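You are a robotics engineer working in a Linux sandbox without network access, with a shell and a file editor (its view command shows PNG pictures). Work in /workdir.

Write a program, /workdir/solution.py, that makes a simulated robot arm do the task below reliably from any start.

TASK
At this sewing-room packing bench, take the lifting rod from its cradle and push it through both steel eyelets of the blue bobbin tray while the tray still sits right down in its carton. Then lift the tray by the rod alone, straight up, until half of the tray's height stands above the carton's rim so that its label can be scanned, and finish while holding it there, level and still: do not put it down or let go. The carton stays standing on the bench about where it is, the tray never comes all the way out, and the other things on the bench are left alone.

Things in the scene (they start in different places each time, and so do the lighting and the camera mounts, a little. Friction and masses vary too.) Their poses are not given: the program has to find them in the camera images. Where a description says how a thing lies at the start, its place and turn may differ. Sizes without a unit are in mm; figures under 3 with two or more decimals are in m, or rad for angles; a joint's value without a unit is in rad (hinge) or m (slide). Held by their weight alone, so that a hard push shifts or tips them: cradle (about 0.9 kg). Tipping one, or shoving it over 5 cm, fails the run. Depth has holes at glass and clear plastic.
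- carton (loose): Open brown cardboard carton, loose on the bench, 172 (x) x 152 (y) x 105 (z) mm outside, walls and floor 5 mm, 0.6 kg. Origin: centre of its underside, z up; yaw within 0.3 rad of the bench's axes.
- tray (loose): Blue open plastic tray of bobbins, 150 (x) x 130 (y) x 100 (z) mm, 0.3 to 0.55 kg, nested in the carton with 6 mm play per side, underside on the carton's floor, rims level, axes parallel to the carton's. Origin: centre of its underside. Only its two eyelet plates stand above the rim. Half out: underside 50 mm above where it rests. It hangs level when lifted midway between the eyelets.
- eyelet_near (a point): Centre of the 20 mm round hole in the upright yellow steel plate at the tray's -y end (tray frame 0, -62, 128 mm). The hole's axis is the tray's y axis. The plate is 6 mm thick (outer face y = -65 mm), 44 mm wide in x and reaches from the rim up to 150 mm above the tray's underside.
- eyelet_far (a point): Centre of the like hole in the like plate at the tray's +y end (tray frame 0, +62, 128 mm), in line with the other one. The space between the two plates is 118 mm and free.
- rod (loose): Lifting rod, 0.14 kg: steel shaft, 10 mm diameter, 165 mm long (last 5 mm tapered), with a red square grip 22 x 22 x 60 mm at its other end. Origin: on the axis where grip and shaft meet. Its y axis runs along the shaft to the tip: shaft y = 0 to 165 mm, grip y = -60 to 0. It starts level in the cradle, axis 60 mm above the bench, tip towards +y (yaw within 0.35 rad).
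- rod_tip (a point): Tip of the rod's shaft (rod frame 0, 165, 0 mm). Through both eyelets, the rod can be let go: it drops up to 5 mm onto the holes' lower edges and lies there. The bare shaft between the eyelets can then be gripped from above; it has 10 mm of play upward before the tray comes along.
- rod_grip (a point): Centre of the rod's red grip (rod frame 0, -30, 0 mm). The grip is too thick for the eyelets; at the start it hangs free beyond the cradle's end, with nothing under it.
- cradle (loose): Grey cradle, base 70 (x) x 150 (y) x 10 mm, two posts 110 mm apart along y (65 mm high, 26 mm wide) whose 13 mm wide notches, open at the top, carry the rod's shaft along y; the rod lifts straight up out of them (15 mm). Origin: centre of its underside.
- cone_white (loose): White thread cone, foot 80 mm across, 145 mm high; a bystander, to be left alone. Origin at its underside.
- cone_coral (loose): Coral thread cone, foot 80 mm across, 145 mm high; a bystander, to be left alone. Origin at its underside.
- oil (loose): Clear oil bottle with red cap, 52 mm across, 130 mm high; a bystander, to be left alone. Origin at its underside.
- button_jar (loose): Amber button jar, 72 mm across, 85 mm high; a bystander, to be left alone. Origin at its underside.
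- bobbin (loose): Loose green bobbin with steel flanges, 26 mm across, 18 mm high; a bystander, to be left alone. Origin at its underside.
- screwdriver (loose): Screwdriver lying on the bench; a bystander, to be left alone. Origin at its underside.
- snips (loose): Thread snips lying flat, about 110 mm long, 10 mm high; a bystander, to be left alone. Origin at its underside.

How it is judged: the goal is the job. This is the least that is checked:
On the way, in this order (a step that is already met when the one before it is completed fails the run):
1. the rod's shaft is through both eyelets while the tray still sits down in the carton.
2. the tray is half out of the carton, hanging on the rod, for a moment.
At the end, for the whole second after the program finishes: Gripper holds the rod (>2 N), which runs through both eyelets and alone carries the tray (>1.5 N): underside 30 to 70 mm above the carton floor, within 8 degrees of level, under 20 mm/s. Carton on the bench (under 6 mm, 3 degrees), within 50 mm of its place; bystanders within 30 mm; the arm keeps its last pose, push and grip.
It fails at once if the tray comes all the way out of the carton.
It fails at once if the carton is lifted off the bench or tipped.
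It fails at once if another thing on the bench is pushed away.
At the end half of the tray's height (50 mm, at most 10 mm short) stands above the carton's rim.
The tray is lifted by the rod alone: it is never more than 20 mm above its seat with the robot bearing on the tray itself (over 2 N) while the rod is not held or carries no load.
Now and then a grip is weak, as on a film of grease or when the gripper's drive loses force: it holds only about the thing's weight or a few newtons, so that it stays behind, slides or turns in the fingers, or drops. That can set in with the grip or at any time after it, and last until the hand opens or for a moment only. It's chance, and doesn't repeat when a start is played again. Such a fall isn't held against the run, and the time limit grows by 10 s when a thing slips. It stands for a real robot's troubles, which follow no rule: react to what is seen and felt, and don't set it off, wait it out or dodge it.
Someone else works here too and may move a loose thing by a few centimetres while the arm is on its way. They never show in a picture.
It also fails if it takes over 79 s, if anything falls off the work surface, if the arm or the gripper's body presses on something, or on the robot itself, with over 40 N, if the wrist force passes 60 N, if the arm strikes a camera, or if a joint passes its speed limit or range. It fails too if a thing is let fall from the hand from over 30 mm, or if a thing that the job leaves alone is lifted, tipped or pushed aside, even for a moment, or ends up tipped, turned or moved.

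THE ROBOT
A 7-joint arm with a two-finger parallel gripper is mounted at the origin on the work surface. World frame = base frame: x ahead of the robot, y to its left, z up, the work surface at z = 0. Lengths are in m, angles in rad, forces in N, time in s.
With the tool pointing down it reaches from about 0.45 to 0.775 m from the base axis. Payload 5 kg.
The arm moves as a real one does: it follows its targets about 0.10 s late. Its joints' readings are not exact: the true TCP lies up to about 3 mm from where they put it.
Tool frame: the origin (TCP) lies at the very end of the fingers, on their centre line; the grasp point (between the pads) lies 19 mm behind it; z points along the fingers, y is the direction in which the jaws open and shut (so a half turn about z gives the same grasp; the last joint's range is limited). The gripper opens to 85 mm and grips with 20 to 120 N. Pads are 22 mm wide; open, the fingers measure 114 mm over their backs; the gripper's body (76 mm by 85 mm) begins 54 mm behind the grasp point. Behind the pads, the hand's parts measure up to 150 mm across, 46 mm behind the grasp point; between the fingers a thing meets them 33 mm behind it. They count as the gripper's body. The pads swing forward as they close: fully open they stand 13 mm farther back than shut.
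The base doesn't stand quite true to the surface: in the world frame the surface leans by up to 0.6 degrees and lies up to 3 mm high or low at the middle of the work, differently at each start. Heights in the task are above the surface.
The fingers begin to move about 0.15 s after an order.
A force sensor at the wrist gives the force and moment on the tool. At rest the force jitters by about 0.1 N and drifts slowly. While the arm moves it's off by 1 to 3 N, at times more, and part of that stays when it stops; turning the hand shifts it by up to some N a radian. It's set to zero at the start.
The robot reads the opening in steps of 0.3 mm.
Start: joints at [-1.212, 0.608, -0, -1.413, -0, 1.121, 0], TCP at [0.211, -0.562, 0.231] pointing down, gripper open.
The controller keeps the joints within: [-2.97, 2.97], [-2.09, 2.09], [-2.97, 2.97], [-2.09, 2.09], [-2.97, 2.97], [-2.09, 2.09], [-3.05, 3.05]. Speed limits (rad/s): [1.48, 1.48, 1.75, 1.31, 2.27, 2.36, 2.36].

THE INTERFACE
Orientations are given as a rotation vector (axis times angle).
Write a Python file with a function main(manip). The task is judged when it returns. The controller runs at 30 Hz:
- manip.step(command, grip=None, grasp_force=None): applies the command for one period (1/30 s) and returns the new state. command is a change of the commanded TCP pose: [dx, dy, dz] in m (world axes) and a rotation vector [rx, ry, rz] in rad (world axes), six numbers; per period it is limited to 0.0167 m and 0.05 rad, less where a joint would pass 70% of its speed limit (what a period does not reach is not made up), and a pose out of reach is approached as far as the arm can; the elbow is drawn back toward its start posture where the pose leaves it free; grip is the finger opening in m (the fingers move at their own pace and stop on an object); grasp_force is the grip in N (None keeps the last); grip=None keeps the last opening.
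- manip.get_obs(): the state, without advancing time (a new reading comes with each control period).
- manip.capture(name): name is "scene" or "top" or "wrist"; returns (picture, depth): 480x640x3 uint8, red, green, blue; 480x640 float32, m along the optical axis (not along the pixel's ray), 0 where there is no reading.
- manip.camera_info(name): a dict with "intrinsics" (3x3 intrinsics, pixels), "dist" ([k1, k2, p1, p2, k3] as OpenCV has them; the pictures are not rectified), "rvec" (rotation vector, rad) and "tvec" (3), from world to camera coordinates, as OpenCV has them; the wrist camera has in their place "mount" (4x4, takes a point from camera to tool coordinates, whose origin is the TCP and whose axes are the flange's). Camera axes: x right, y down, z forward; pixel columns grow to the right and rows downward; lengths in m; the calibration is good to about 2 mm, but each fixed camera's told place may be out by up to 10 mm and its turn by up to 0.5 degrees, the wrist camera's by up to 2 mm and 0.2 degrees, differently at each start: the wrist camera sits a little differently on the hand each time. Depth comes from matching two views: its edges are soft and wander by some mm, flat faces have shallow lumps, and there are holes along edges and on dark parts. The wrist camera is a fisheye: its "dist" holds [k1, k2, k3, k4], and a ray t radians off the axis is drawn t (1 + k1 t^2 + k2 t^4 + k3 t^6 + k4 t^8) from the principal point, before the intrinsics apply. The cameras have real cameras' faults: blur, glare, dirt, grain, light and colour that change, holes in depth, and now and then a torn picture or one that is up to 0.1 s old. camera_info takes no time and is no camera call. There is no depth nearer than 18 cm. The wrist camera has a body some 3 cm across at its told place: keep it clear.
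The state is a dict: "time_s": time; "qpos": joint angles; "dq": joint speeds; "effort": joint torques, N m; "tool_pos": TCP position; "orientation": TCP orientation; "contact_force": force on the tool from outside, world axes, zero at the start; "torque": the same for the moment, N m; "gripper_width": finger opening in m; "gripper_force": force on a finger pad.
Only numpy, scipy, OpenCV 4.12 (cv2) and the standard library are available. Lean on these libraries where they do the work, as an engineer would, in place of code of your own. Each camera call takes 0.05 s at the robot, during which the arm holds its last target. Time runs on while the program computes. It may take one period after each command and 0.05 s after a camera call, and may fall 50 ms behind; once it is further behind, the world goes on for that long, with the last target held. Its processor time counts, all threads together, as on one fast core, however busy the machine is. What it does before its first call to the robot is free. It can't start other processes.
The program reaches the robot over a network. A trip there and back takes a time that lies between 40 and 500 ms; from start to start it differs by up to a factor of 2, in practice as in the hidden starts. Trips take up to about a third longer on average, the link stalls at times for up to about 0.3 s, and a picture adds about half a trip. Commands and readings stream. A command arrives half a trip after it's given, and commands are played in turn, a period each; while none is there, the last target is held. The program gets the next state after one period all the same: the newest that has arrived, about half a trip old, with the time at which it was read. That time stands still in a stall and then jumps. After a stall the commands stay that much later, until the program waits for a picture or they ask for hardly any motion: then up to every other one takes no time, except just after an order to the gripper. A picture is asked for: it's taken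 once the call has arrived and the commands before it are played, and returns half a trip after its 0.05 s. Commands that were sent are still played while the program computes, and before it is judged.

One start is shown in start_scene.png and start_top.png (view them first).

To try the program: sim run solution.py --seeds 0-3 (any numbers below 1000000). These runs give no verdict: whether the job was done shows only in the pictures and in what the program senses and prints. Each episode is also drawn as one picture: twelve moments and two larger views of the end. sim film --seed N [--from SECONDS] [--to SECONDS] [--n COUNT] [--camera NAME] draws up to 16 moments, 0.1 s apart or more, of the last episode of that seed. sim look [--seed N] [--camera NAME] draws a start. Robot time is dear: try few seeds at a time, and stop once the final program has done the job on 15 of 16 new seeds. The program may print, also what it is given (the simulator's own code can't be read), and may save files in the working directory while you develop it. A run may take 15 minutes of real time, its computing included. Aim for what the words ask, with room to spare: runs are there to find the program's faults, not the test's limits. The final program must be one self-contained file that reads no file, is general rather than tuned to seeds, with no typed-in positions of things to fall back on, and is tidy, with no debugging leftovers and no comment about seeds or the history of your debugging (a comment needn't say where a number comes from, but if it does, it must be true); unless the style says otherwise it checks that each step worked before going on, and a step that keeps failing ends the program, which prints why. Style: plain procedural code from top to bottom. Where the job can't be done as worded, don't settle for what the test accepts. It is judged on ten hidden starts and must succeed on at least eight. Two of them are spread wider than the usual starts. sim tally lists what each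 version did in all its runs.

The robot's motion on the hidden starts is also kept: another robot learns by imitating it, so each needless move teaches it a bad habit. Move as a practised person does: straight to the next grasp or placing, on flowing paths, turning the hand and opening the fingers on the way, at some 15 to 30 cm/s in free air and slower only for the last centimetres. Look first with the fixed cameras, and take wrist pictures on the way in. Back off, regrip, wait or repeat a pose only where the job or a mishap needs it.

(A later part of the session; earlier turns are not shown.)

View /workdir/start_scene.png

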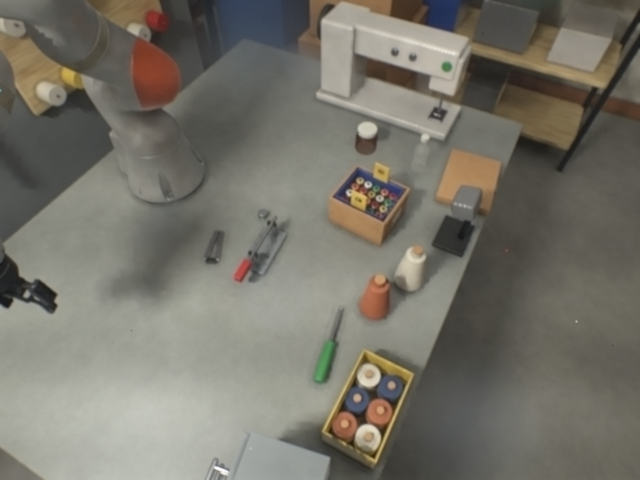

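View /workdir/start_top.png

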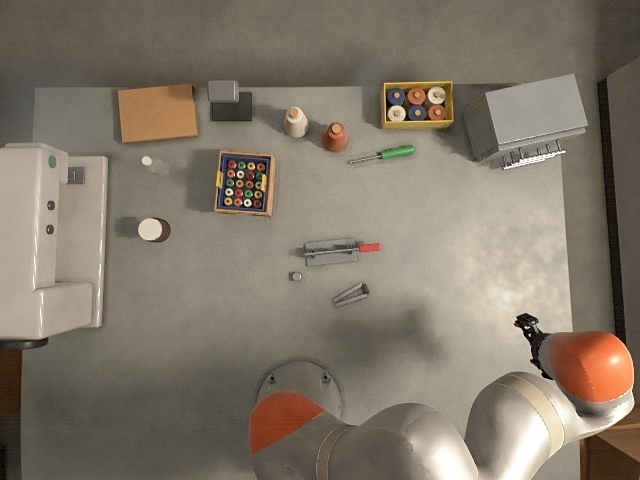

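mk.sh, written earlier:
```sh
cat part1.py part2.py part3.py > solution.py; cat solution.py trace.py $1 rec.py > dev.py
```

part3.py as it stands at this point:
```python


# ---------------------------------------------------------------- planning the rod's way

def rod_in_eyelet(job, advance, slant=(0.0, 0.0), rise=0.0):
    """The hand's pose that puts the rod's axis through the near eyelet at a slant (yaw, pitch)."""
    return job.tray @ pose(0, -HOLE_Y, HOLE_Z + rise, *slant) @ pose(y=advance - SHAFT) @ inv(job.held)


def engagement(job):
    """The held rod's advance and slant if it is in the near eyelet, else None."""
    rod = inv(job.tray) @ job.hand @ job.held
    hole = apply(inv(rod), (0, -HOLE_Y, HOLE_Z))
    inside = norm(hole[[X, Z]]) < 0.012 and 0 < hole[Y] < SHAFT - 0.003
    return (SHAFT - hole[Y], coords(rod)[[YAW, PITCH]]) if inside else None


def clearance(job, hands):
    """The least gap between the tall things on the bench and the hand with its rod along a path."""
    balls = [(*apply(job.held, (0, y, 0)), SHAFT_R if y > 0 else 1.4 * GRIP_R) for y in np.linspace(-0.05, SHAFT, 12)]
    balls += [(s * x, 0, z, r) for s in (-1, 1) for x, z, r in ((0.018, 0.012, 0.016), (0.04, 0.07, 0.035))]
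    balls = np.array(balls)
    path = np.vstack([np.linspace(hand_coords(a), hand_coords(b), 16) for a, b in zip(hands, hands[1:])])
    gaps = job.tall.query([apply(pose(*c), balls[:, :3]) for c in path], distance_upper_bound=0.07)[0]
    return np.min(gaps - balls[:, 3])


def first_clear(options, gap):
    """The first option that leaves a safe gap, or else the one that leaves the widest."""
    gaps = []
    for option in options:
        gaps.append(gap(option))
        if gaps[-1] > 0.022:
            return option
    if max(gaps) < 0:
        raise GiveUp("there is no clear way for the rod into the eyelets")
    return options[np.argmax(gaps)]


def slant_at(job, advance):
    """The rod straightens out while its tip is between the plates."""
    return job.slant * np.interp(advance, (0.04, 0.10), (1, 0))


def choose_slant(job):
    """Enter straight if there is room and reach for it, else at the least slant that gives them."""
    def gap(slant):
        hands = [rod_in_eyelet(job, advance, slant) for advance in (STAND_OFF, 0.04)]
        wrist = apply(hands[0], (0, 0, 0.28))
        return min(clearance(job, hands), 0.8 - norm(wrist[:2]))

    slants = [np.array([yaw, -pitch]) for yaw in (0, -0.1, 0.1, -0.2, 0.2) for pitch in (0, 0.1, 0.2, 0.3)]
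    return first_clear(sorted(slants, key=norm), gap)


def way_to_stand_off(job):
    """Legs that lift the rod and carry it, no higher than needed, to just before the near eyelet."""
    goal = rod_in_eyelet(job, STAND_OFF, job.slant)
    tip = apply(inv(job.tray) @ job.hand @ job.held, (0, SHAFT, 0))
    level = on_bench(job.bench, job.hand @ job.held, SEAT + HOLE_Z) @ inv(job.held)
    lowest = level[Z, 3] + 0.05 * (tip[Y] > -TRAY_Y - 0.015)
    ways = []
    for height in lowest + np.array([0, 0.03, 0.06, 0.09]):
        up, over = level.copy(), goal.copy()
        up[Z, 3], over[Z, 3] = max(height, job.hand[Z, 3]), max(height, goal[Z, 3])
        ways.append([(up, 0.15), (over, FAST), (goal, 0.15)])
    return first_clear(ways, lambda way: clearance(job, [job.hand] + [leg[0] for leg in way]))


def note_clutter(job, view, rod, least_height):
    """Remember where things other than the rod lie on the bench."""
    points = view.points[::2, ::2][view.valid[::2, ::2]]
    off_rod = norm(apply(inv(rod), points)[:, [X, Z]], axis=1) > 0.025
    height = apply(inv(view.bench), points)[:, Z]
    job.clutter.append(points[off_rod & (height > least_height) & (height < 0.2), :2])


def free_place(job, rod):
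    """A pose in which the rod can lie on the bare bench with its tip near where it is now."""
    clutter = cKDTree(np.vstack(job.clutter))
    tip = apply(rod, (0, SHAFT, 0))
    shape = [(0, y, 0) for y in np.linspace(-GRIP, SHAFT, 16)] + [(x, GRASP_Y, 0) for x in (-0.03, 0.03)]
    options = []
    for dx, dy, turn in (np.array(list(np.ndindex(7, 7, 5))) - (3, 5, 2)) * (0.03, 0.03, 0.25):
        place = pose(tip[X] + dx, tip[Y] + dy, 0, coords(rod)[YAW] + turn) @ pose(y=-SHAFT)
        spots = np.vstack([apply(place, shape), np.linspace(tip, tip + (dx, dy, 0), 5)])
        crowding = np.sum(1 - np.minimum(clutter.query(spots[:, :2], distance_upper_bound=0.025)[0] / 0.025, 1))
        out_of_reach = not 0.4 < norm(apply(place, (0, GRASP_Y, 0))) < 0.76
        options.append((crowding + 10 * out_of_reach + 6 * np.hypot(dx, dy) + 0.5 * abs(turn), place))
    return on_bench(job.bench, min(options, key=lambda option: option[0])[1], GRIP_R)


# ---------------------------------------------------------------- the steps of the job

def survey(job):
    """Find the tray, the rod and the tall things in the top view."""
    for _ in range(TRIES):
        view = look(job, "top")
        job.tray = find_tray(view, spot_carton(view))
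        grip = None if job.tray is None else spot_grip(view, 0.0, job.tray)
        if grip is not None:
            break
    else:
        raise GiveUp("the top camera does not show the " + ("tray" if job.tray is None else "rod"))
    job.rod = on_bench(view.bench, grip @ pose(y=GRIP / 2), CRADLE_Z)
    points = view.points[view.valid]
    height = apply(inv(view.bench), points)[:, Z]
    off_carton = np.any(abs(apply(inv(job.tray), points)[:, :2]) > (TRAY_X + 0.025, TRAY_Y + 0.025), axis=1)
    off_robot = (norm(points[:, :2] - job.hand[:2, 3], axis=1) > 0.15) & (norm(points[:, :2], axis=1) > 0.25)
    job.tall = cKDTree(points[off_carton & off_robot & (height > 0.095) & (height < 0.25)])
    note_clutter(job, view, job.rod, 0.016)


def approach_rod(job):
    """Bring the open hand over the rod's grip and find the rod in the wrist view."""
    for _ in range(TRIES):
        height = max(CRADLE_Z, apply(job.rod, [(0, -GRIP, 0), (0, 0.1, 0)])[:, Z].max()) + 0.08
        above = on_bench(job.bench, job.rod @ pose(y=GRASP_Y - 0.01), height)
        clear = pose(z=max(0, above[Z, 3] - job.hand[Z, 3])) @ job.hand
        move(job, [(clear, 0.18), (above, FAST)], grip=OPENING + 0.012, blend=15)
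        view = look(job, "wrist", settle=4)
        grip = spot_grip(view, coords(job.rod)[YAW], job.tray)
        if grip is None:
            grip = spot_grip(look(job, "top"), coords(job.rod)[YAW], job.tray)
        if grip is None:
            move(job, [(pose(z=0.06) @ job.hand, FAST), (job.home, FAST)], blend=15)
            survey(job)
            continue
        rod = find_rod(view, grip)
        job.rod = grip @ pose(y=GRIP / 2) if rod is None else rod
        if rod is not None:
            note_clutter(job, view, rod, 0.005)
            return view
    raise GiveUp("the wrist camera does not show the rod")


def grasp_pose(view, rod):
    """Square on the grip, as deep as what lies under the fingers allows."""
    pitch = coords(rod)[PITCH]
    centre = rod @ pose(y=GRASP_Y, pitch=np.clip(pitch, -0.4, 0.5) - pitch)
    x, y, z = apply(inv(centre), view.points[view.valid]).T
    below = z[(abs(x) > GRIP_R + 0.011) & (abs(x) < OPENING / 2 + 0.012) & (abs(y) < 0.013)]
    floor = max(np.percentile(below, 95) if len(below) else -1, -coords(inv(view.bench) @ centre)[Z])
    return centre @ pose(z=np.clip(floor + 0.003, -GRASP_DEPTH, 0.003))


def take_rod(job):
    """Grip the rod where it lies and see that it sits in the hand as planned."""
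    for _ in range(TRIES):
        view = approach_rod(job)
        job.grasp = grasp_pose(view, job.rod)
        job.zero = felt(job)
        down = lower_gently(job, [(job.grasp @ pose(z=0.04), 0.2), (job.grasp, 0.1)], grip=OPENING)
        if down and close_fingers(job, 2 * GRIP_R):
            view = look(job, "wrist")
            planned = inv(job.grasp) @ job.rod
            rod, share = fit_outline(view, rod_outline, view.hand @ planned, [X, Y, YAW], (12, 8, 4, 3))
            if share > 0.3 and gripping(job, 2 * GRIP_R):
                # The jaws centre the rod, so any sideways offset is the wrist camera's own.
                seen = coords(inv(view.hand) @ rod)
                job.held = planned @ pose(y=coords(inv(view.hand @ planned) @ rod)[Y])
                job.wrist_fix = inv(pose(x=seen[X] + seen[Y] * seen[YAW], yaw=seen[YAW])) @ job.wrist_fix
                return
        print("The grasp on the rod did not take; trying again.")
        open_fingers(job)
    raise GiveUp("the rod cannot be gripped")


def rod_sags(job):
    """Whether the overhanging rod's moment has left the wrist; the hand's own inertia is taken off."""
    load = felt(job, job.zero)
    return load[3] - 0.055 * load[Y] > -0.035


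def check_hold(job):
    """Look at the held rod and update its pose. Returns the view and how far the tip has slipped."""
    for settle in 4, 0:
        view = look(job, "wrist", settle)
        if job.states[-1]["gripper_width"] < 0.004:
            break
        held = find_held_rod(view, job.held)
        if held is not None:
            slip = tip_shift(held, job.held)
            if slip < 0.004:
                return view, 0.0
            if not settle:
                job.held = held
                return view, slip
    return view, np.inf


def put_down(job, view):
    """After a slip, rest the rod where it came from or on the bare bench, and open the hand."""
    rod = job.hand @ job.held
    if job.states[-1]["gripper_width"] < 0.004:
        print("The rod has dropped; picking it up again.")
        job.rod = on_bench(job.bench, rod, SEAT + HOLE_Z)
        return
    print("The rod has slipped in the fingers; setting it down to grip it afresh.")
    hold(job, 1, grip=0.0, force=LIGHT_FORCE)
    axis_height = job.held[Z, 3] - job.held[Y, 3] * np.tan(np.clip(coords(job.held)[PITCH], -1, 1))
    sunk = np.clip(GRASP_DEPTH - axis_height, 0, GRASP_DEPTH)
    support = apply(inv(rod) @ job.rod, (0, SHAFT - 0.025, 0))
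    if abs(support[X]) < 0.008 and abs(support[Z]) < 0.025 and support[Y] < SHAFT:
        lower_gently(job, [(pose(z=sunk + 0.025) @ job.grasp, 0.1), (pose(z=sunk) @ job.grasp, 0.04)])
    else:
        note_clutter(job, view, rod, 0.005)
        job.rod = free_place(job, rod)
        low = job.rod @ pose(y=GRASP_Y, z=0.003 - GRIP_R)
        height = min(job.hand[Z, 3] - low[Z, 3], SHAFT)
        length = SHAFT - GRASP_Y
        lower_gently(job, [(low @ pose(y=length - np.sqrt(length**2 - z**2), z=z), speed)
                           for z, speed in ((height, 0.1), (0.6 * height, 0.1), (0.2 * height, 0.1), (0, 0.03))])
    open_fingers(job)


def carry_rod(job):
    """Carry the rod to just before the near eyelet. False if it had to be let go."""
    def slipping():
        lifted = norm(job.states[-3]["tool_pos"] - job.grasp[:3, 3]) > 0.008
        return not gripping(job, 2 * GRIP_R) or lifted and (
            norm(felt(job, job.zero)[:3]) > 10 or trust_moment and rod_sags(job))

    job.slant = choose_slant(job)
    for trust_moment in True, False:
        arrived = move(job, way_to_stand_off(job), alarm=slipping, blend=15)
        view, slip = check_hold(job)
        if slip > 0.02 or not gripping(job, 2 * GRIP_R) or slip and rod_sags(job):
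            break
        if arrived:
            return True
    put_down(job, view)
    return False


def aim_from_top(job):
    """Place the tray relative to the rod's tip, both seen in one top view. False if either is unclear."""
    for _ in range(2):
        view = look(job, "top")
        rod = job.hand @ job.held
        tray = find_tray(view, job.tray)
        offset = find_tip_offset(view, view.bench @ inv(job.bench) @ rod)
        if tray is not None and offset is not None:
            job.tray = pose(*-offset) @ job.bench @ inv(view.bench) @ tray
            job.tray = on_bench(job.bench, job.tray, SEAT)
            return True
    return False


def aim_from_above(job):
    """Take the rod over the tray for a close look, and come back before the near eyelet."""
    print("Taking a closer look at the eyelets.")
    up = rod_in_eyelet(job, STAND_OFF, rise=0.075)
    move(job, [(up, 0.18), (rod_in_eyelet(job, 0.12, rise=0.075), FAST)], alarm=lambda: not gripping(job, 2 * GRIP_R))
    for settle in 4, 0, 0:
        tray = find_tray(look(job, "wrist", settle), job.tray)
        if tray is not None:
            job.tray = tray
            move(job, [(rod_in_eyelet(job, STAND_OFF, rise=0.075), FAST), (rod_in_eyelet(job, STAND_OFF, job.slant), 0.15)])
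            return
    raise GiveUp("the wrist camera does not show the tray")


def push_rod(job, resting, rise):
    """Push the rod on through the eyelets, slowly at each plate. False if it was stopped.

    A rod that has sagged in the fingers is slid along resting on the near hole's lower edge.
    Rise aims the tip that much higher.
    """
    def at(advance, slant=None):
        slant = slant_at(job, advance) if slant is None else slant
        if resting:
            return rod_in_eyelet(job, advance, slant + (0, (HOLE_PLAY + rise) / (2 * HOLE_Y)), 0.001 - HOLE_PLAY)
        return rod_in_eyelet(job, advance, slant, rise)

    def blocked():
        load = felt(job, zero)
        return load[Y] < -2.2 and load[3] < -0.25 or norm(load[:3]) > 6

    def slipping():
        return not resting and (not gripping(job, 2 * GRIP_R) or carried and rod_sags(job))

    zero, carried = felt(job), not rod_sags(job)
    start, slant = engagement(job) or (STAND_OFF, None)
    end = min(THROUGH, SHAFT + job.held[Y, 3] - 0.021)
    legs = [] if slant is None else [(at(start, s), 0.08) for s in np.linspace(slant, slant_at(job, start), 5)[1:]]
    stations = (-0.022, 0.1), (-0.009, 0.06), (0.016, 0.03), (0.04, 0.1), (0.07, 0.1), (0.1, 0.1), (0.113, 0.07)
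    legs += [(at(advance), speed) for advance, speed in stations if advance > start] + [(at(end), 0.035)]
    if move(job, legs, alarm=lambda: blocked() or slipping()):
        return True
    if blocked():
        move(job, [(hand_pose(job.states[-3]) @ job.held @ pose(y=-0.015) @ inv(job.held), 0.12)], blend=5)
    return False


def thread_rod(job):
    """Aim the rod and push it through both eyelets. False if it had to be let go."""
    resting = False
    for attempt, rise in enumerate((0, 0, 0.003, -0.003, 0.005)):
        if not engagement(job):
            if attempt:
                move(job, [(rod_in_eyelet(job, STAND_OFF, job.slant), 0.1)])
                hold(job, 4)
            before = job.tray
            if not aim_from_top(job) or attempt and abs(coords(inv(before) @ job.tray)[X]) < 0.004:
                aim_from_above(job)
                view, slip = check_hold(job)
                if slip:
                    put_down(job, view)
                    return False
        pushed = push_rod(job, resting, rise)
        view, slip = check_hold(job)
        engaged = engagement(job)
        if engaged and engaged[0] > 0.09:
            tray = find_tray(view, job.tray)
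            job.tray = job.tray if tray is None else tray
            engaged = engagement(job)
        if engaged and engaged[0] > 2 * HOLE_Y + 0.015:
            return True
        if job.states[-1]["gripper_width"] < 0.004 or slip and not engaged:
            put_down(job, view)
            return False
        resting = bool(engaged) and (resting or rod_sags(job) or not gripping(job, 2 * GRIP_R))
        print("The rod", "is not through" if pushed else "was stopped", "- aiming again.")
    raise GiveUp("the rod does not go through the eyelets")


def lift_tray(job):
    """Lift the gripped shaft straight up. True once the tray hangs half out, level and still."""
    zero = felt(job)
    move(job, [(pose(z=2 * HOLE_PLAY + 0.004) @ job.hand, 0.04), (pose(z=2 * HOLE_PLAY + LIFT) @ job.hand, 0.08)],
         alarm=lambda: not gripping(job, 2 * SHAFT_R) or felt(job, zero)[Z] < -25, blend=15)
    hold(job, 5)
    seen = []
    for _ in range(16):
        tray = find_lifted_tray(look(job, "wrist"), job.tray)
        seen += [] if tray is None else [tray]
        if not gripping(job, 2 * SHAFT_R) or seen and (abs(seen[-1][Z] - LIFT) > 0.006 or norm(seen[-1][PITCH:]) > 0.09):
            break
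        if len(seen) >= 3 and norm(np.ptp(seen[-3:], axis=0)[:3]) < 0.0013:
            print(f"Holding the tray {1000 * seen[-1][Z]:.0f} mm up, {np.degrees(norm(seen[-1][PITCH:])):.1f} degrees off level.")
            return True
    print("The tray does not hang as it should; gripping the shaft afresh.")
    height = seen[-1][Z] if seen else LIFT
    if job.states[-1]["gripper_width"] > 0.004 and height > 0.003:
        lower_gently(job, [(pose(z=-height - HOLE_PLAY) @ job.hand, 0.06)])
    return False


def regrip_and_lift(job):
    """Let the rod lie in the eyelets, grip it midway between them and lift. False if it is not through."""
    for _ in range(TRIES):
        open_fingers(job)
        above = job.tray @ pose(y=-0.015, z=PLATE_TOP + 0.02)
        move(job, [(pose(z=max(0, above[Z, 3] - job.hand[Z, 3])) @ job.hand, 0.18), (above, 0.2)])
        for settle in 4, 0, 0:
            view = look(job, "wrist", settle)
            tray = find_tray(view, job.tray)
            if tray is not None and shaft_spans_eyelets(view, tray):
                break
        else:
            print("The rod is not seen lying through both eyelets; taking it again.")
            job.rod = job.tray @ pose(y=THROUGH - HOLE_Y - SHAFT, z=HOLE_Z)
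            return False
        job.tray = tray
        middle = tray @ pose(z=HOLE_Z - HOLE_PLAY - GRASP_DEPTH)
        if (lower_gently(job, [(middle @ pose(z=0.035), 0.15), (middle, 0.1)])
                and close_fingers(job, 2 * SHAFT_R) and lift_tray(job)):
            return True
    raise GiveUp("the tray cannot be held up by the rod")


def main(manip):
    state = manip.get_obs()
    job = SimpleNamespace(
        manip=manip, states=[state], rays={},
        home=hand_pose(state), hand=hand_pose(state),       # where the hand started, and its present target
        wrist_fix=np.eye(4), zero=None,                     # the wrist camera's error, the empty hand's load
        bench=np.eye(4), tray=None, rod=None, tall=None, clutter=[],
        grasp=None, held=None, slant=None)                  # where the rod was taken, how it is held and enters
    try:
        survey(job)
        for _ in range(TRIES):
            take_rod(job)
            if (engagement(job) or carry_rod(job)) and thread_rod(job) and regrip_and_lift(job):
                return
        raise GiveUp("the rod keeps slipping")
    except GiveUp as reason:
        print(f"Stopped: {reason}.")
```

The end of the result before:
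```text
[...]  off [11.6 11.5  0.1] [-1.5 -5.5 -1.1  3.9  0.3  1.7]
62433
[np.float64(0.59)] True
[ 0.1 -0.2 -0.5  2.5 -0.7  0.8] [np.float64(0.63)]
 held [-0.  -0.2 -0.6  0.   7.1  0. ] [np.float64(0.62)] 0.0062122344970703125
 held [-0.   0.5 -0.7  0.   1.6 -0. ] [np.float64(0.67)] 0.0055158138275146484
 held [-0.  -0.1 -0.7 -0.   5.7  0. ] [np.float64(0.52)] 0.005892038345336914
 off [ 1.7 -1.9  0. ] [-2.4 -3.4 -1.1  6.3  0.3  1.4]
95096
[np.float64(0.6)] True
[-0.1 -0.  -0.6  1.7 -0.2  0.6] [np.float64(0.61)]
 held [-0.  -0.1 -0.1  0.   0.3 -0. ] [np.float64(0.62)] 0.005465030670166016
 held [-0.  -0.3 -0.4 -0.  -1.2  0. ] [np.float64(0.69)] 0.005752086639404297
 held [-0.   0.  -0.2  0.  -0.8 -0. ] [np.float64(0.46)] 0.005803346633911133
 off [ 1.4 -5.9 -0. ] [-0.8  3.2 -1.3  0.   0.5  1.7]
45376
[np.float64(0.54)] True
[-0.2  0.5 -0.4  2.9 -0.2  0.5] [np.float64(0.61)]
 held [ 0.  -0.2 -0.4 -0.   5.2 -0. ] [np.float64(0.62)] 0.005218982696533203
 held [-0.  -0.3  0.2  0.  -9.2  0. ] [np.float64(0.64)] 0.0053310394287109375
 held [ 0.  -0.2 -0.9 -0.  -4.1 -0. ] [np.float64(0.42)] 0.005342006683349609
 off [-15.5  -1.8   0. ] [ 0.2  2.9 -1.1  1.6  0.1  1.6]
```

```bash
cd /workdir; sed -i 's/(-0.022, 0.1), (-0.009, 0.06)/(-0.024, 0.1), (-0.012, 0.06)/' part3.py; sh mk.sh; sim run dev.py --seeds 1,9,4,20,21,22
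```

```text
seed 1: ran (19.52 s, 0.46 s of it while the program computed)
  peaks (forces smoothed over 0.04 s; joint_speed as a share of its limit): {'wrist_N': 5.86, 'joint_speed': 0.41}
  printed:
    rec 37330
    0.2 tray [482.9 264.4  -2.6 248.5   9.3   8.6] 0.98
    3.2 rod [ 417.8 -297.5   62.3   40.7   -2.2   13. ] 0.68
    5.1 e_slant [0. 0.] 0.6
    7.8 held_rod ([22.9, 15.2, -3.4], 0) 0.64
    8.1 tray [482.9 264.5  -2.7 247.1   9.5   8.8] 0.98
    8.1 tip_offset [-9.3 22.4  0.5] 0.98
    12.3 held_rod ([23.1, 14.7, 8.7], 1) 0.47
    12.3 tray ('rel', [0.6, 1.6, 0.9, -0.6]) 0.59
    14.2 tray ('rel', [0.2, 0.3, 0.4, -0.6]) 0.55
    17.6 lifted_tray [-1.4 53.   8.8  7.3] 0.52
    17.8 lifted_tray [-1.2 53.   8.5  5.5] 0.54
    18.1 lifted_tray [-0.6 53.   8.3  0.8] 0.53
    Holding the tray 53 mm up, 0.5 degrees off level.
seed 9: stopped at 17.49 s: the force at the wrist passed 60 N (17.49 s, 0.54 s of it while the program computed)
  peaks (forces smoothed over 0.04 s; joint_speed as a share of its limit): {'wrist_N': 62.53, 'joint_speed': 0.67}
  printed:
    rec 44924
    0.2 tray [666.1 155.6   3.9 401.1  -1.6   6.5] 0.97
    2.9 rod [ 388.2 -237.8   64.2 -391.5   -6.1    7.1] 0.68
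    4.6 e_slant [   0. -300.] 0.66
    6.1 held_rod ([22.1, 13.7, -1.0], 1) 0.61
    8.2 held_rod ([22.5, 14.3, -6.6], 2) 0.74
    8.4 tray [666.1 155.6   4.1 400.   -1.9   6.6] 0.95
    8.4 tip_offset [10.2  5.4 -0.4] 0.95
    12.8 held_rod ([21.9, 14.5, 18.0], 3) 0.43
    12.8 tray ('rel', [0.3, -0.3, 0.0, -3.0]) 0.61
    14.6 tray ('rel', [-0.8, 0.2, 0.5, 0.7]) 0.58
    16.9 lifted_tray [-4.3  4.1  0.2 34. ] 0.41
    The tray does not hang as it should; gripping the shaft afresh.
seed 4: ran (41.03 s, 1.57 s of it while the program computed)
  peaks (forces smoothed over 0.04 s; joint_speed as a share of its limit): {'wrist_N': 52.49, 'joint_speed': 0.36}
  printed:
    rec 55022
    0.1 tray [ 537.   102.9   -8.4 -394.5   -4.4    6.6] 0.98
    3.2 rod [ 517.7 -217.2   63.3  -47.1   -5.6    9.7] 0.78
    The grasp on the rod did not take; trying again.
    6.9 rod [ 517.4 -215.8   63.7  -45.    -5.6    9.8] 0.74
    8.7 e_slant [0. 0.] 0.66
    9.7 held_rod ([18.8, 8.8, -160.7], 33) 0.69
    10.0 held_rod ([18.8, 8.8, -162.4], 33) 0.69
    The rod has slipped in the fingers; setting it down to grip it afresh.
    15.1 rod [ 605.9 -218.6   11.4 -116.5 -136.3   -2.3] 0.49
    The grasp on the rod did not take; trying again.
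    19.0 rod [ 605.8 -217.9   12.9  -93.8 -112.9   -1.1] 0.4
    20.9 e_slant [0. 0.] 0.31
    21.7 held_rod ([24.4, 17.7, 228.8], 48) 0.35
    22.1 held_rod ([24.5, 17.8, 226.9], 48) 0.39
    The rod has slipped in the fingers; setting it down to grip it afresh.
    26.2 rod [ 686.4 -204.2   11.4  348.2 -127.5   -3.1] 0.41
    28.2 e_slant [0. 0.] 0.32
    29.0 held_rod ([19.1, 16.4, 257.9], 53) 0.4
    29.4 held_rod ([18.8, 16.3, 256.2], 53) 0.4
    The rod has slipped in the fingers; setting it down to grip it afresh.
    33.5 rod [ 724.9 -133.4   12.9  822.5  -61.4   -0.4] 0.47
    35.8 e_slant [0. 0.] 0.32
    36.6 held_rod ([22.5, 19.8, 263.5], 56) 0.25
    37.0 held_rod ([20.8, 19.5, 260.8], 55) 0.28
    The rod has slipped in the fingers; setting it down to grip it afresh.
    Stopped: the rod keeps slipping.
seed 20: ran (22.61 s, 0.59 s of it while the program computed)
  peaks (forces smoothed over 0.04 s; joint_speed as a share of its limit): {'wrist_N': 6.09, 'joint_speed': 0.7}
  printed:
    rec 88070
    0.2 tray [ 435.3   52.7    8.6 -151.   -13.5   -4.9] 1.0
    3.3 rod [ 551.6 -404.6   65.9 -167.2   -9.8   -2. ] 0.82
    5.2 e_slant [0. 0.] 0.53
    6.9 held_rod ([22.9, 14.6, 6.5], 1) 0.65
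    8.0 held_rod ([22.7, 14.6, 0.7], 0) 0.64
    8.2 tray [ 435.2   52.7    8.5 -149.4  -13.4   -5.1] 1.0
    8.2 tip_offset [ -1.6 -13.9   0.3] 1.0
    10.8 held_rod ([23.0, 14.6, 1.6], 0) 0.64
    The rod was stopped - aiming again.
    11.8 held_rod ([22.8, 14.6, 9.7], 1) 0.48
    11.8 tray ('rel', [2.9, -5.2, 0.5, -4.1]) 0.63
    The rod was stopped - aiming again.
    13.7 held_rod ([22.7, 14.5, 23.1], 3) 0.36
    13.7 tray ('rel', [-0.1, 0.0, 0.4, -0.7]) 0.48
    15.6 tray ('rel', [-0.1, -0.1, 0.7, -2.2]) 0.61
    18.9 lifted_tray [  3.4  50.9   4.5 -20.6] 0.48
    19.1 lifted_tray [ 1.1 51.1  5.7 -6.2] 0.48
    19.4 lifted_tray [ 1.5 51.   5.3 -8.4] 0.48
    19.6 lifted_tray [  3.1  50.9   5.2 -18.8] 0.47
    19.8 lifted_tray [ 1.3 51.1  5.6 -7.9] 0.47
    20.1 lifted_tray [  2.6  51.    4.4 -16.4] 0.48
    20.3 lifted_tray [  3.   51.    4.7 -17.7] 0.49
    20.5 lifted_tray [ 1.4 51.   4.9 -6.6] 0.48
    20.7 lifted_tray [  2.3  51.    4.4 -13.5] 0.5
    20.9 lifted_tray [  2.7  51.    4.8 -16.1] 0.5
    21.1 lifted_tray [ 1.5 51.   5.1 -8.1] 0.45
    Holding the tray 51 mm up, 0.5 degrees off level.
seed 21: ran (19.27 s, 0.38 s of it while the program computed)
  peaks (forces smoothed over 0.04 s; joint_speed as a share of its limit): {'wrist_N': 5.81, 'joint_speed': 0.42}
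  printed:
    rec 58619
    0.2 tray [ 645.7   51.2   16.1 -381.8    0.3    3.5] 1.0
    3.2 rod [ 452.9 -380.    65.9 -173.4   -8.1    9.7] 0.66
    5.2 e_slant [0. 0.] 0.58
    7.4 held_rod ([22.6, 13.8, 9.9], 1) 0.69
    7.7 tray [ 645.6   51.2   16.  -382.9    0.4    3.5] 1.0
    7.7 tip_offset [11.3 16.   0.2] 1.0
    11.9 held_rod ([22.4, 14.0, 8.2], 0) 0.49
    11.9 tray ('rel', [1.3, 3.9, 0.6, -1.7]) 0.66
    13.8 tray ('rel', [0.2, 0.3, 0.4, -0.0]) 0.69
    17.3 lifted_tray [-0.2 52.1 10.9 -1.2] 0.56
    17.6 lifted_tray [-0.3 52.1 10.6 -0.4] 0.55
    17.9 lifted_tray [-0.3 52.  10.9 -1.2] 0.55
    Holding the tray 52 mm up, 0.6 degrees off level.
seed 22: ran (25.27 s, 0.65 s of it while the program computed)
  peaks (forces smoothed over 0.04 s; joint_speed as a share of its limit): {'wrist_N': 6.78, 'joint_speed': 0.47}
  printed:
    rec 43888
    0.2 tray [551.6 183.5   5.9 519.8  -0.9   2.4] 1.0
    3.2 rod [ 441.4 -264.3   61.7 -265.5   -4.8    6.1] 0.76
    5.5 e_slant [   0. -100.] 0.55
    8.1 held_rod ([22.5, 13.9, 1.5], 1) 0.72
    9.1 held_rod ([22.4, 13.9, 3.9], 1) 0.69
    9.4 tray [551.6 183.5   6.1 519.5  -0.8   1.7] 1.0
    9.4 tip_offset [ 0.1 -2.2  0.2] 1.0
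    13.8 held_rod ([22.5, 13.8, 8.8], 0) 0.37
    13.8 tray ('rel', [1.1, -3.1, 0.2, -0.6]) 0.61
    15.7 tray ('rel', [-0.2, 0.1, 0.5, -0.9]) 0.6
    18.0 lifted_tray [-0.  -1.3  4.9  1.7] 0.53
    The tray does not hang as it should; gripping the shaft afresh.
    19.7 tray ('rel', [-0.1, -0.2, 0.0, 0.6]) 0.61
    23.3 lifted_tray [-0.6 50.8  7.2 -3.1] 0.53
    23.6 lifted_tray [-1.2 50.5  1.6  7.9] 0.54
    23.8 lifted_tray [-1.2 50.5  2.3  7.6] 0.54
    Holding the tray 51 mm up, 0.5 degrees off level.
seed 1 drawn, picture: /workdir/pics/film_23_1.png
seed 4 drawn, picture: /workdir/pics/film_23_4.png
seed 9 drawn, picture: /workdir/pics/film_23_9.png
seed 20 drawn, picture: /workdir/pics/film_23_20.png
seed 21 drawn, picture: /workdir/pics/film_23_21.png
seed 22 drawn, picture: /workdir/pics/film_23_22.png
6 run
```

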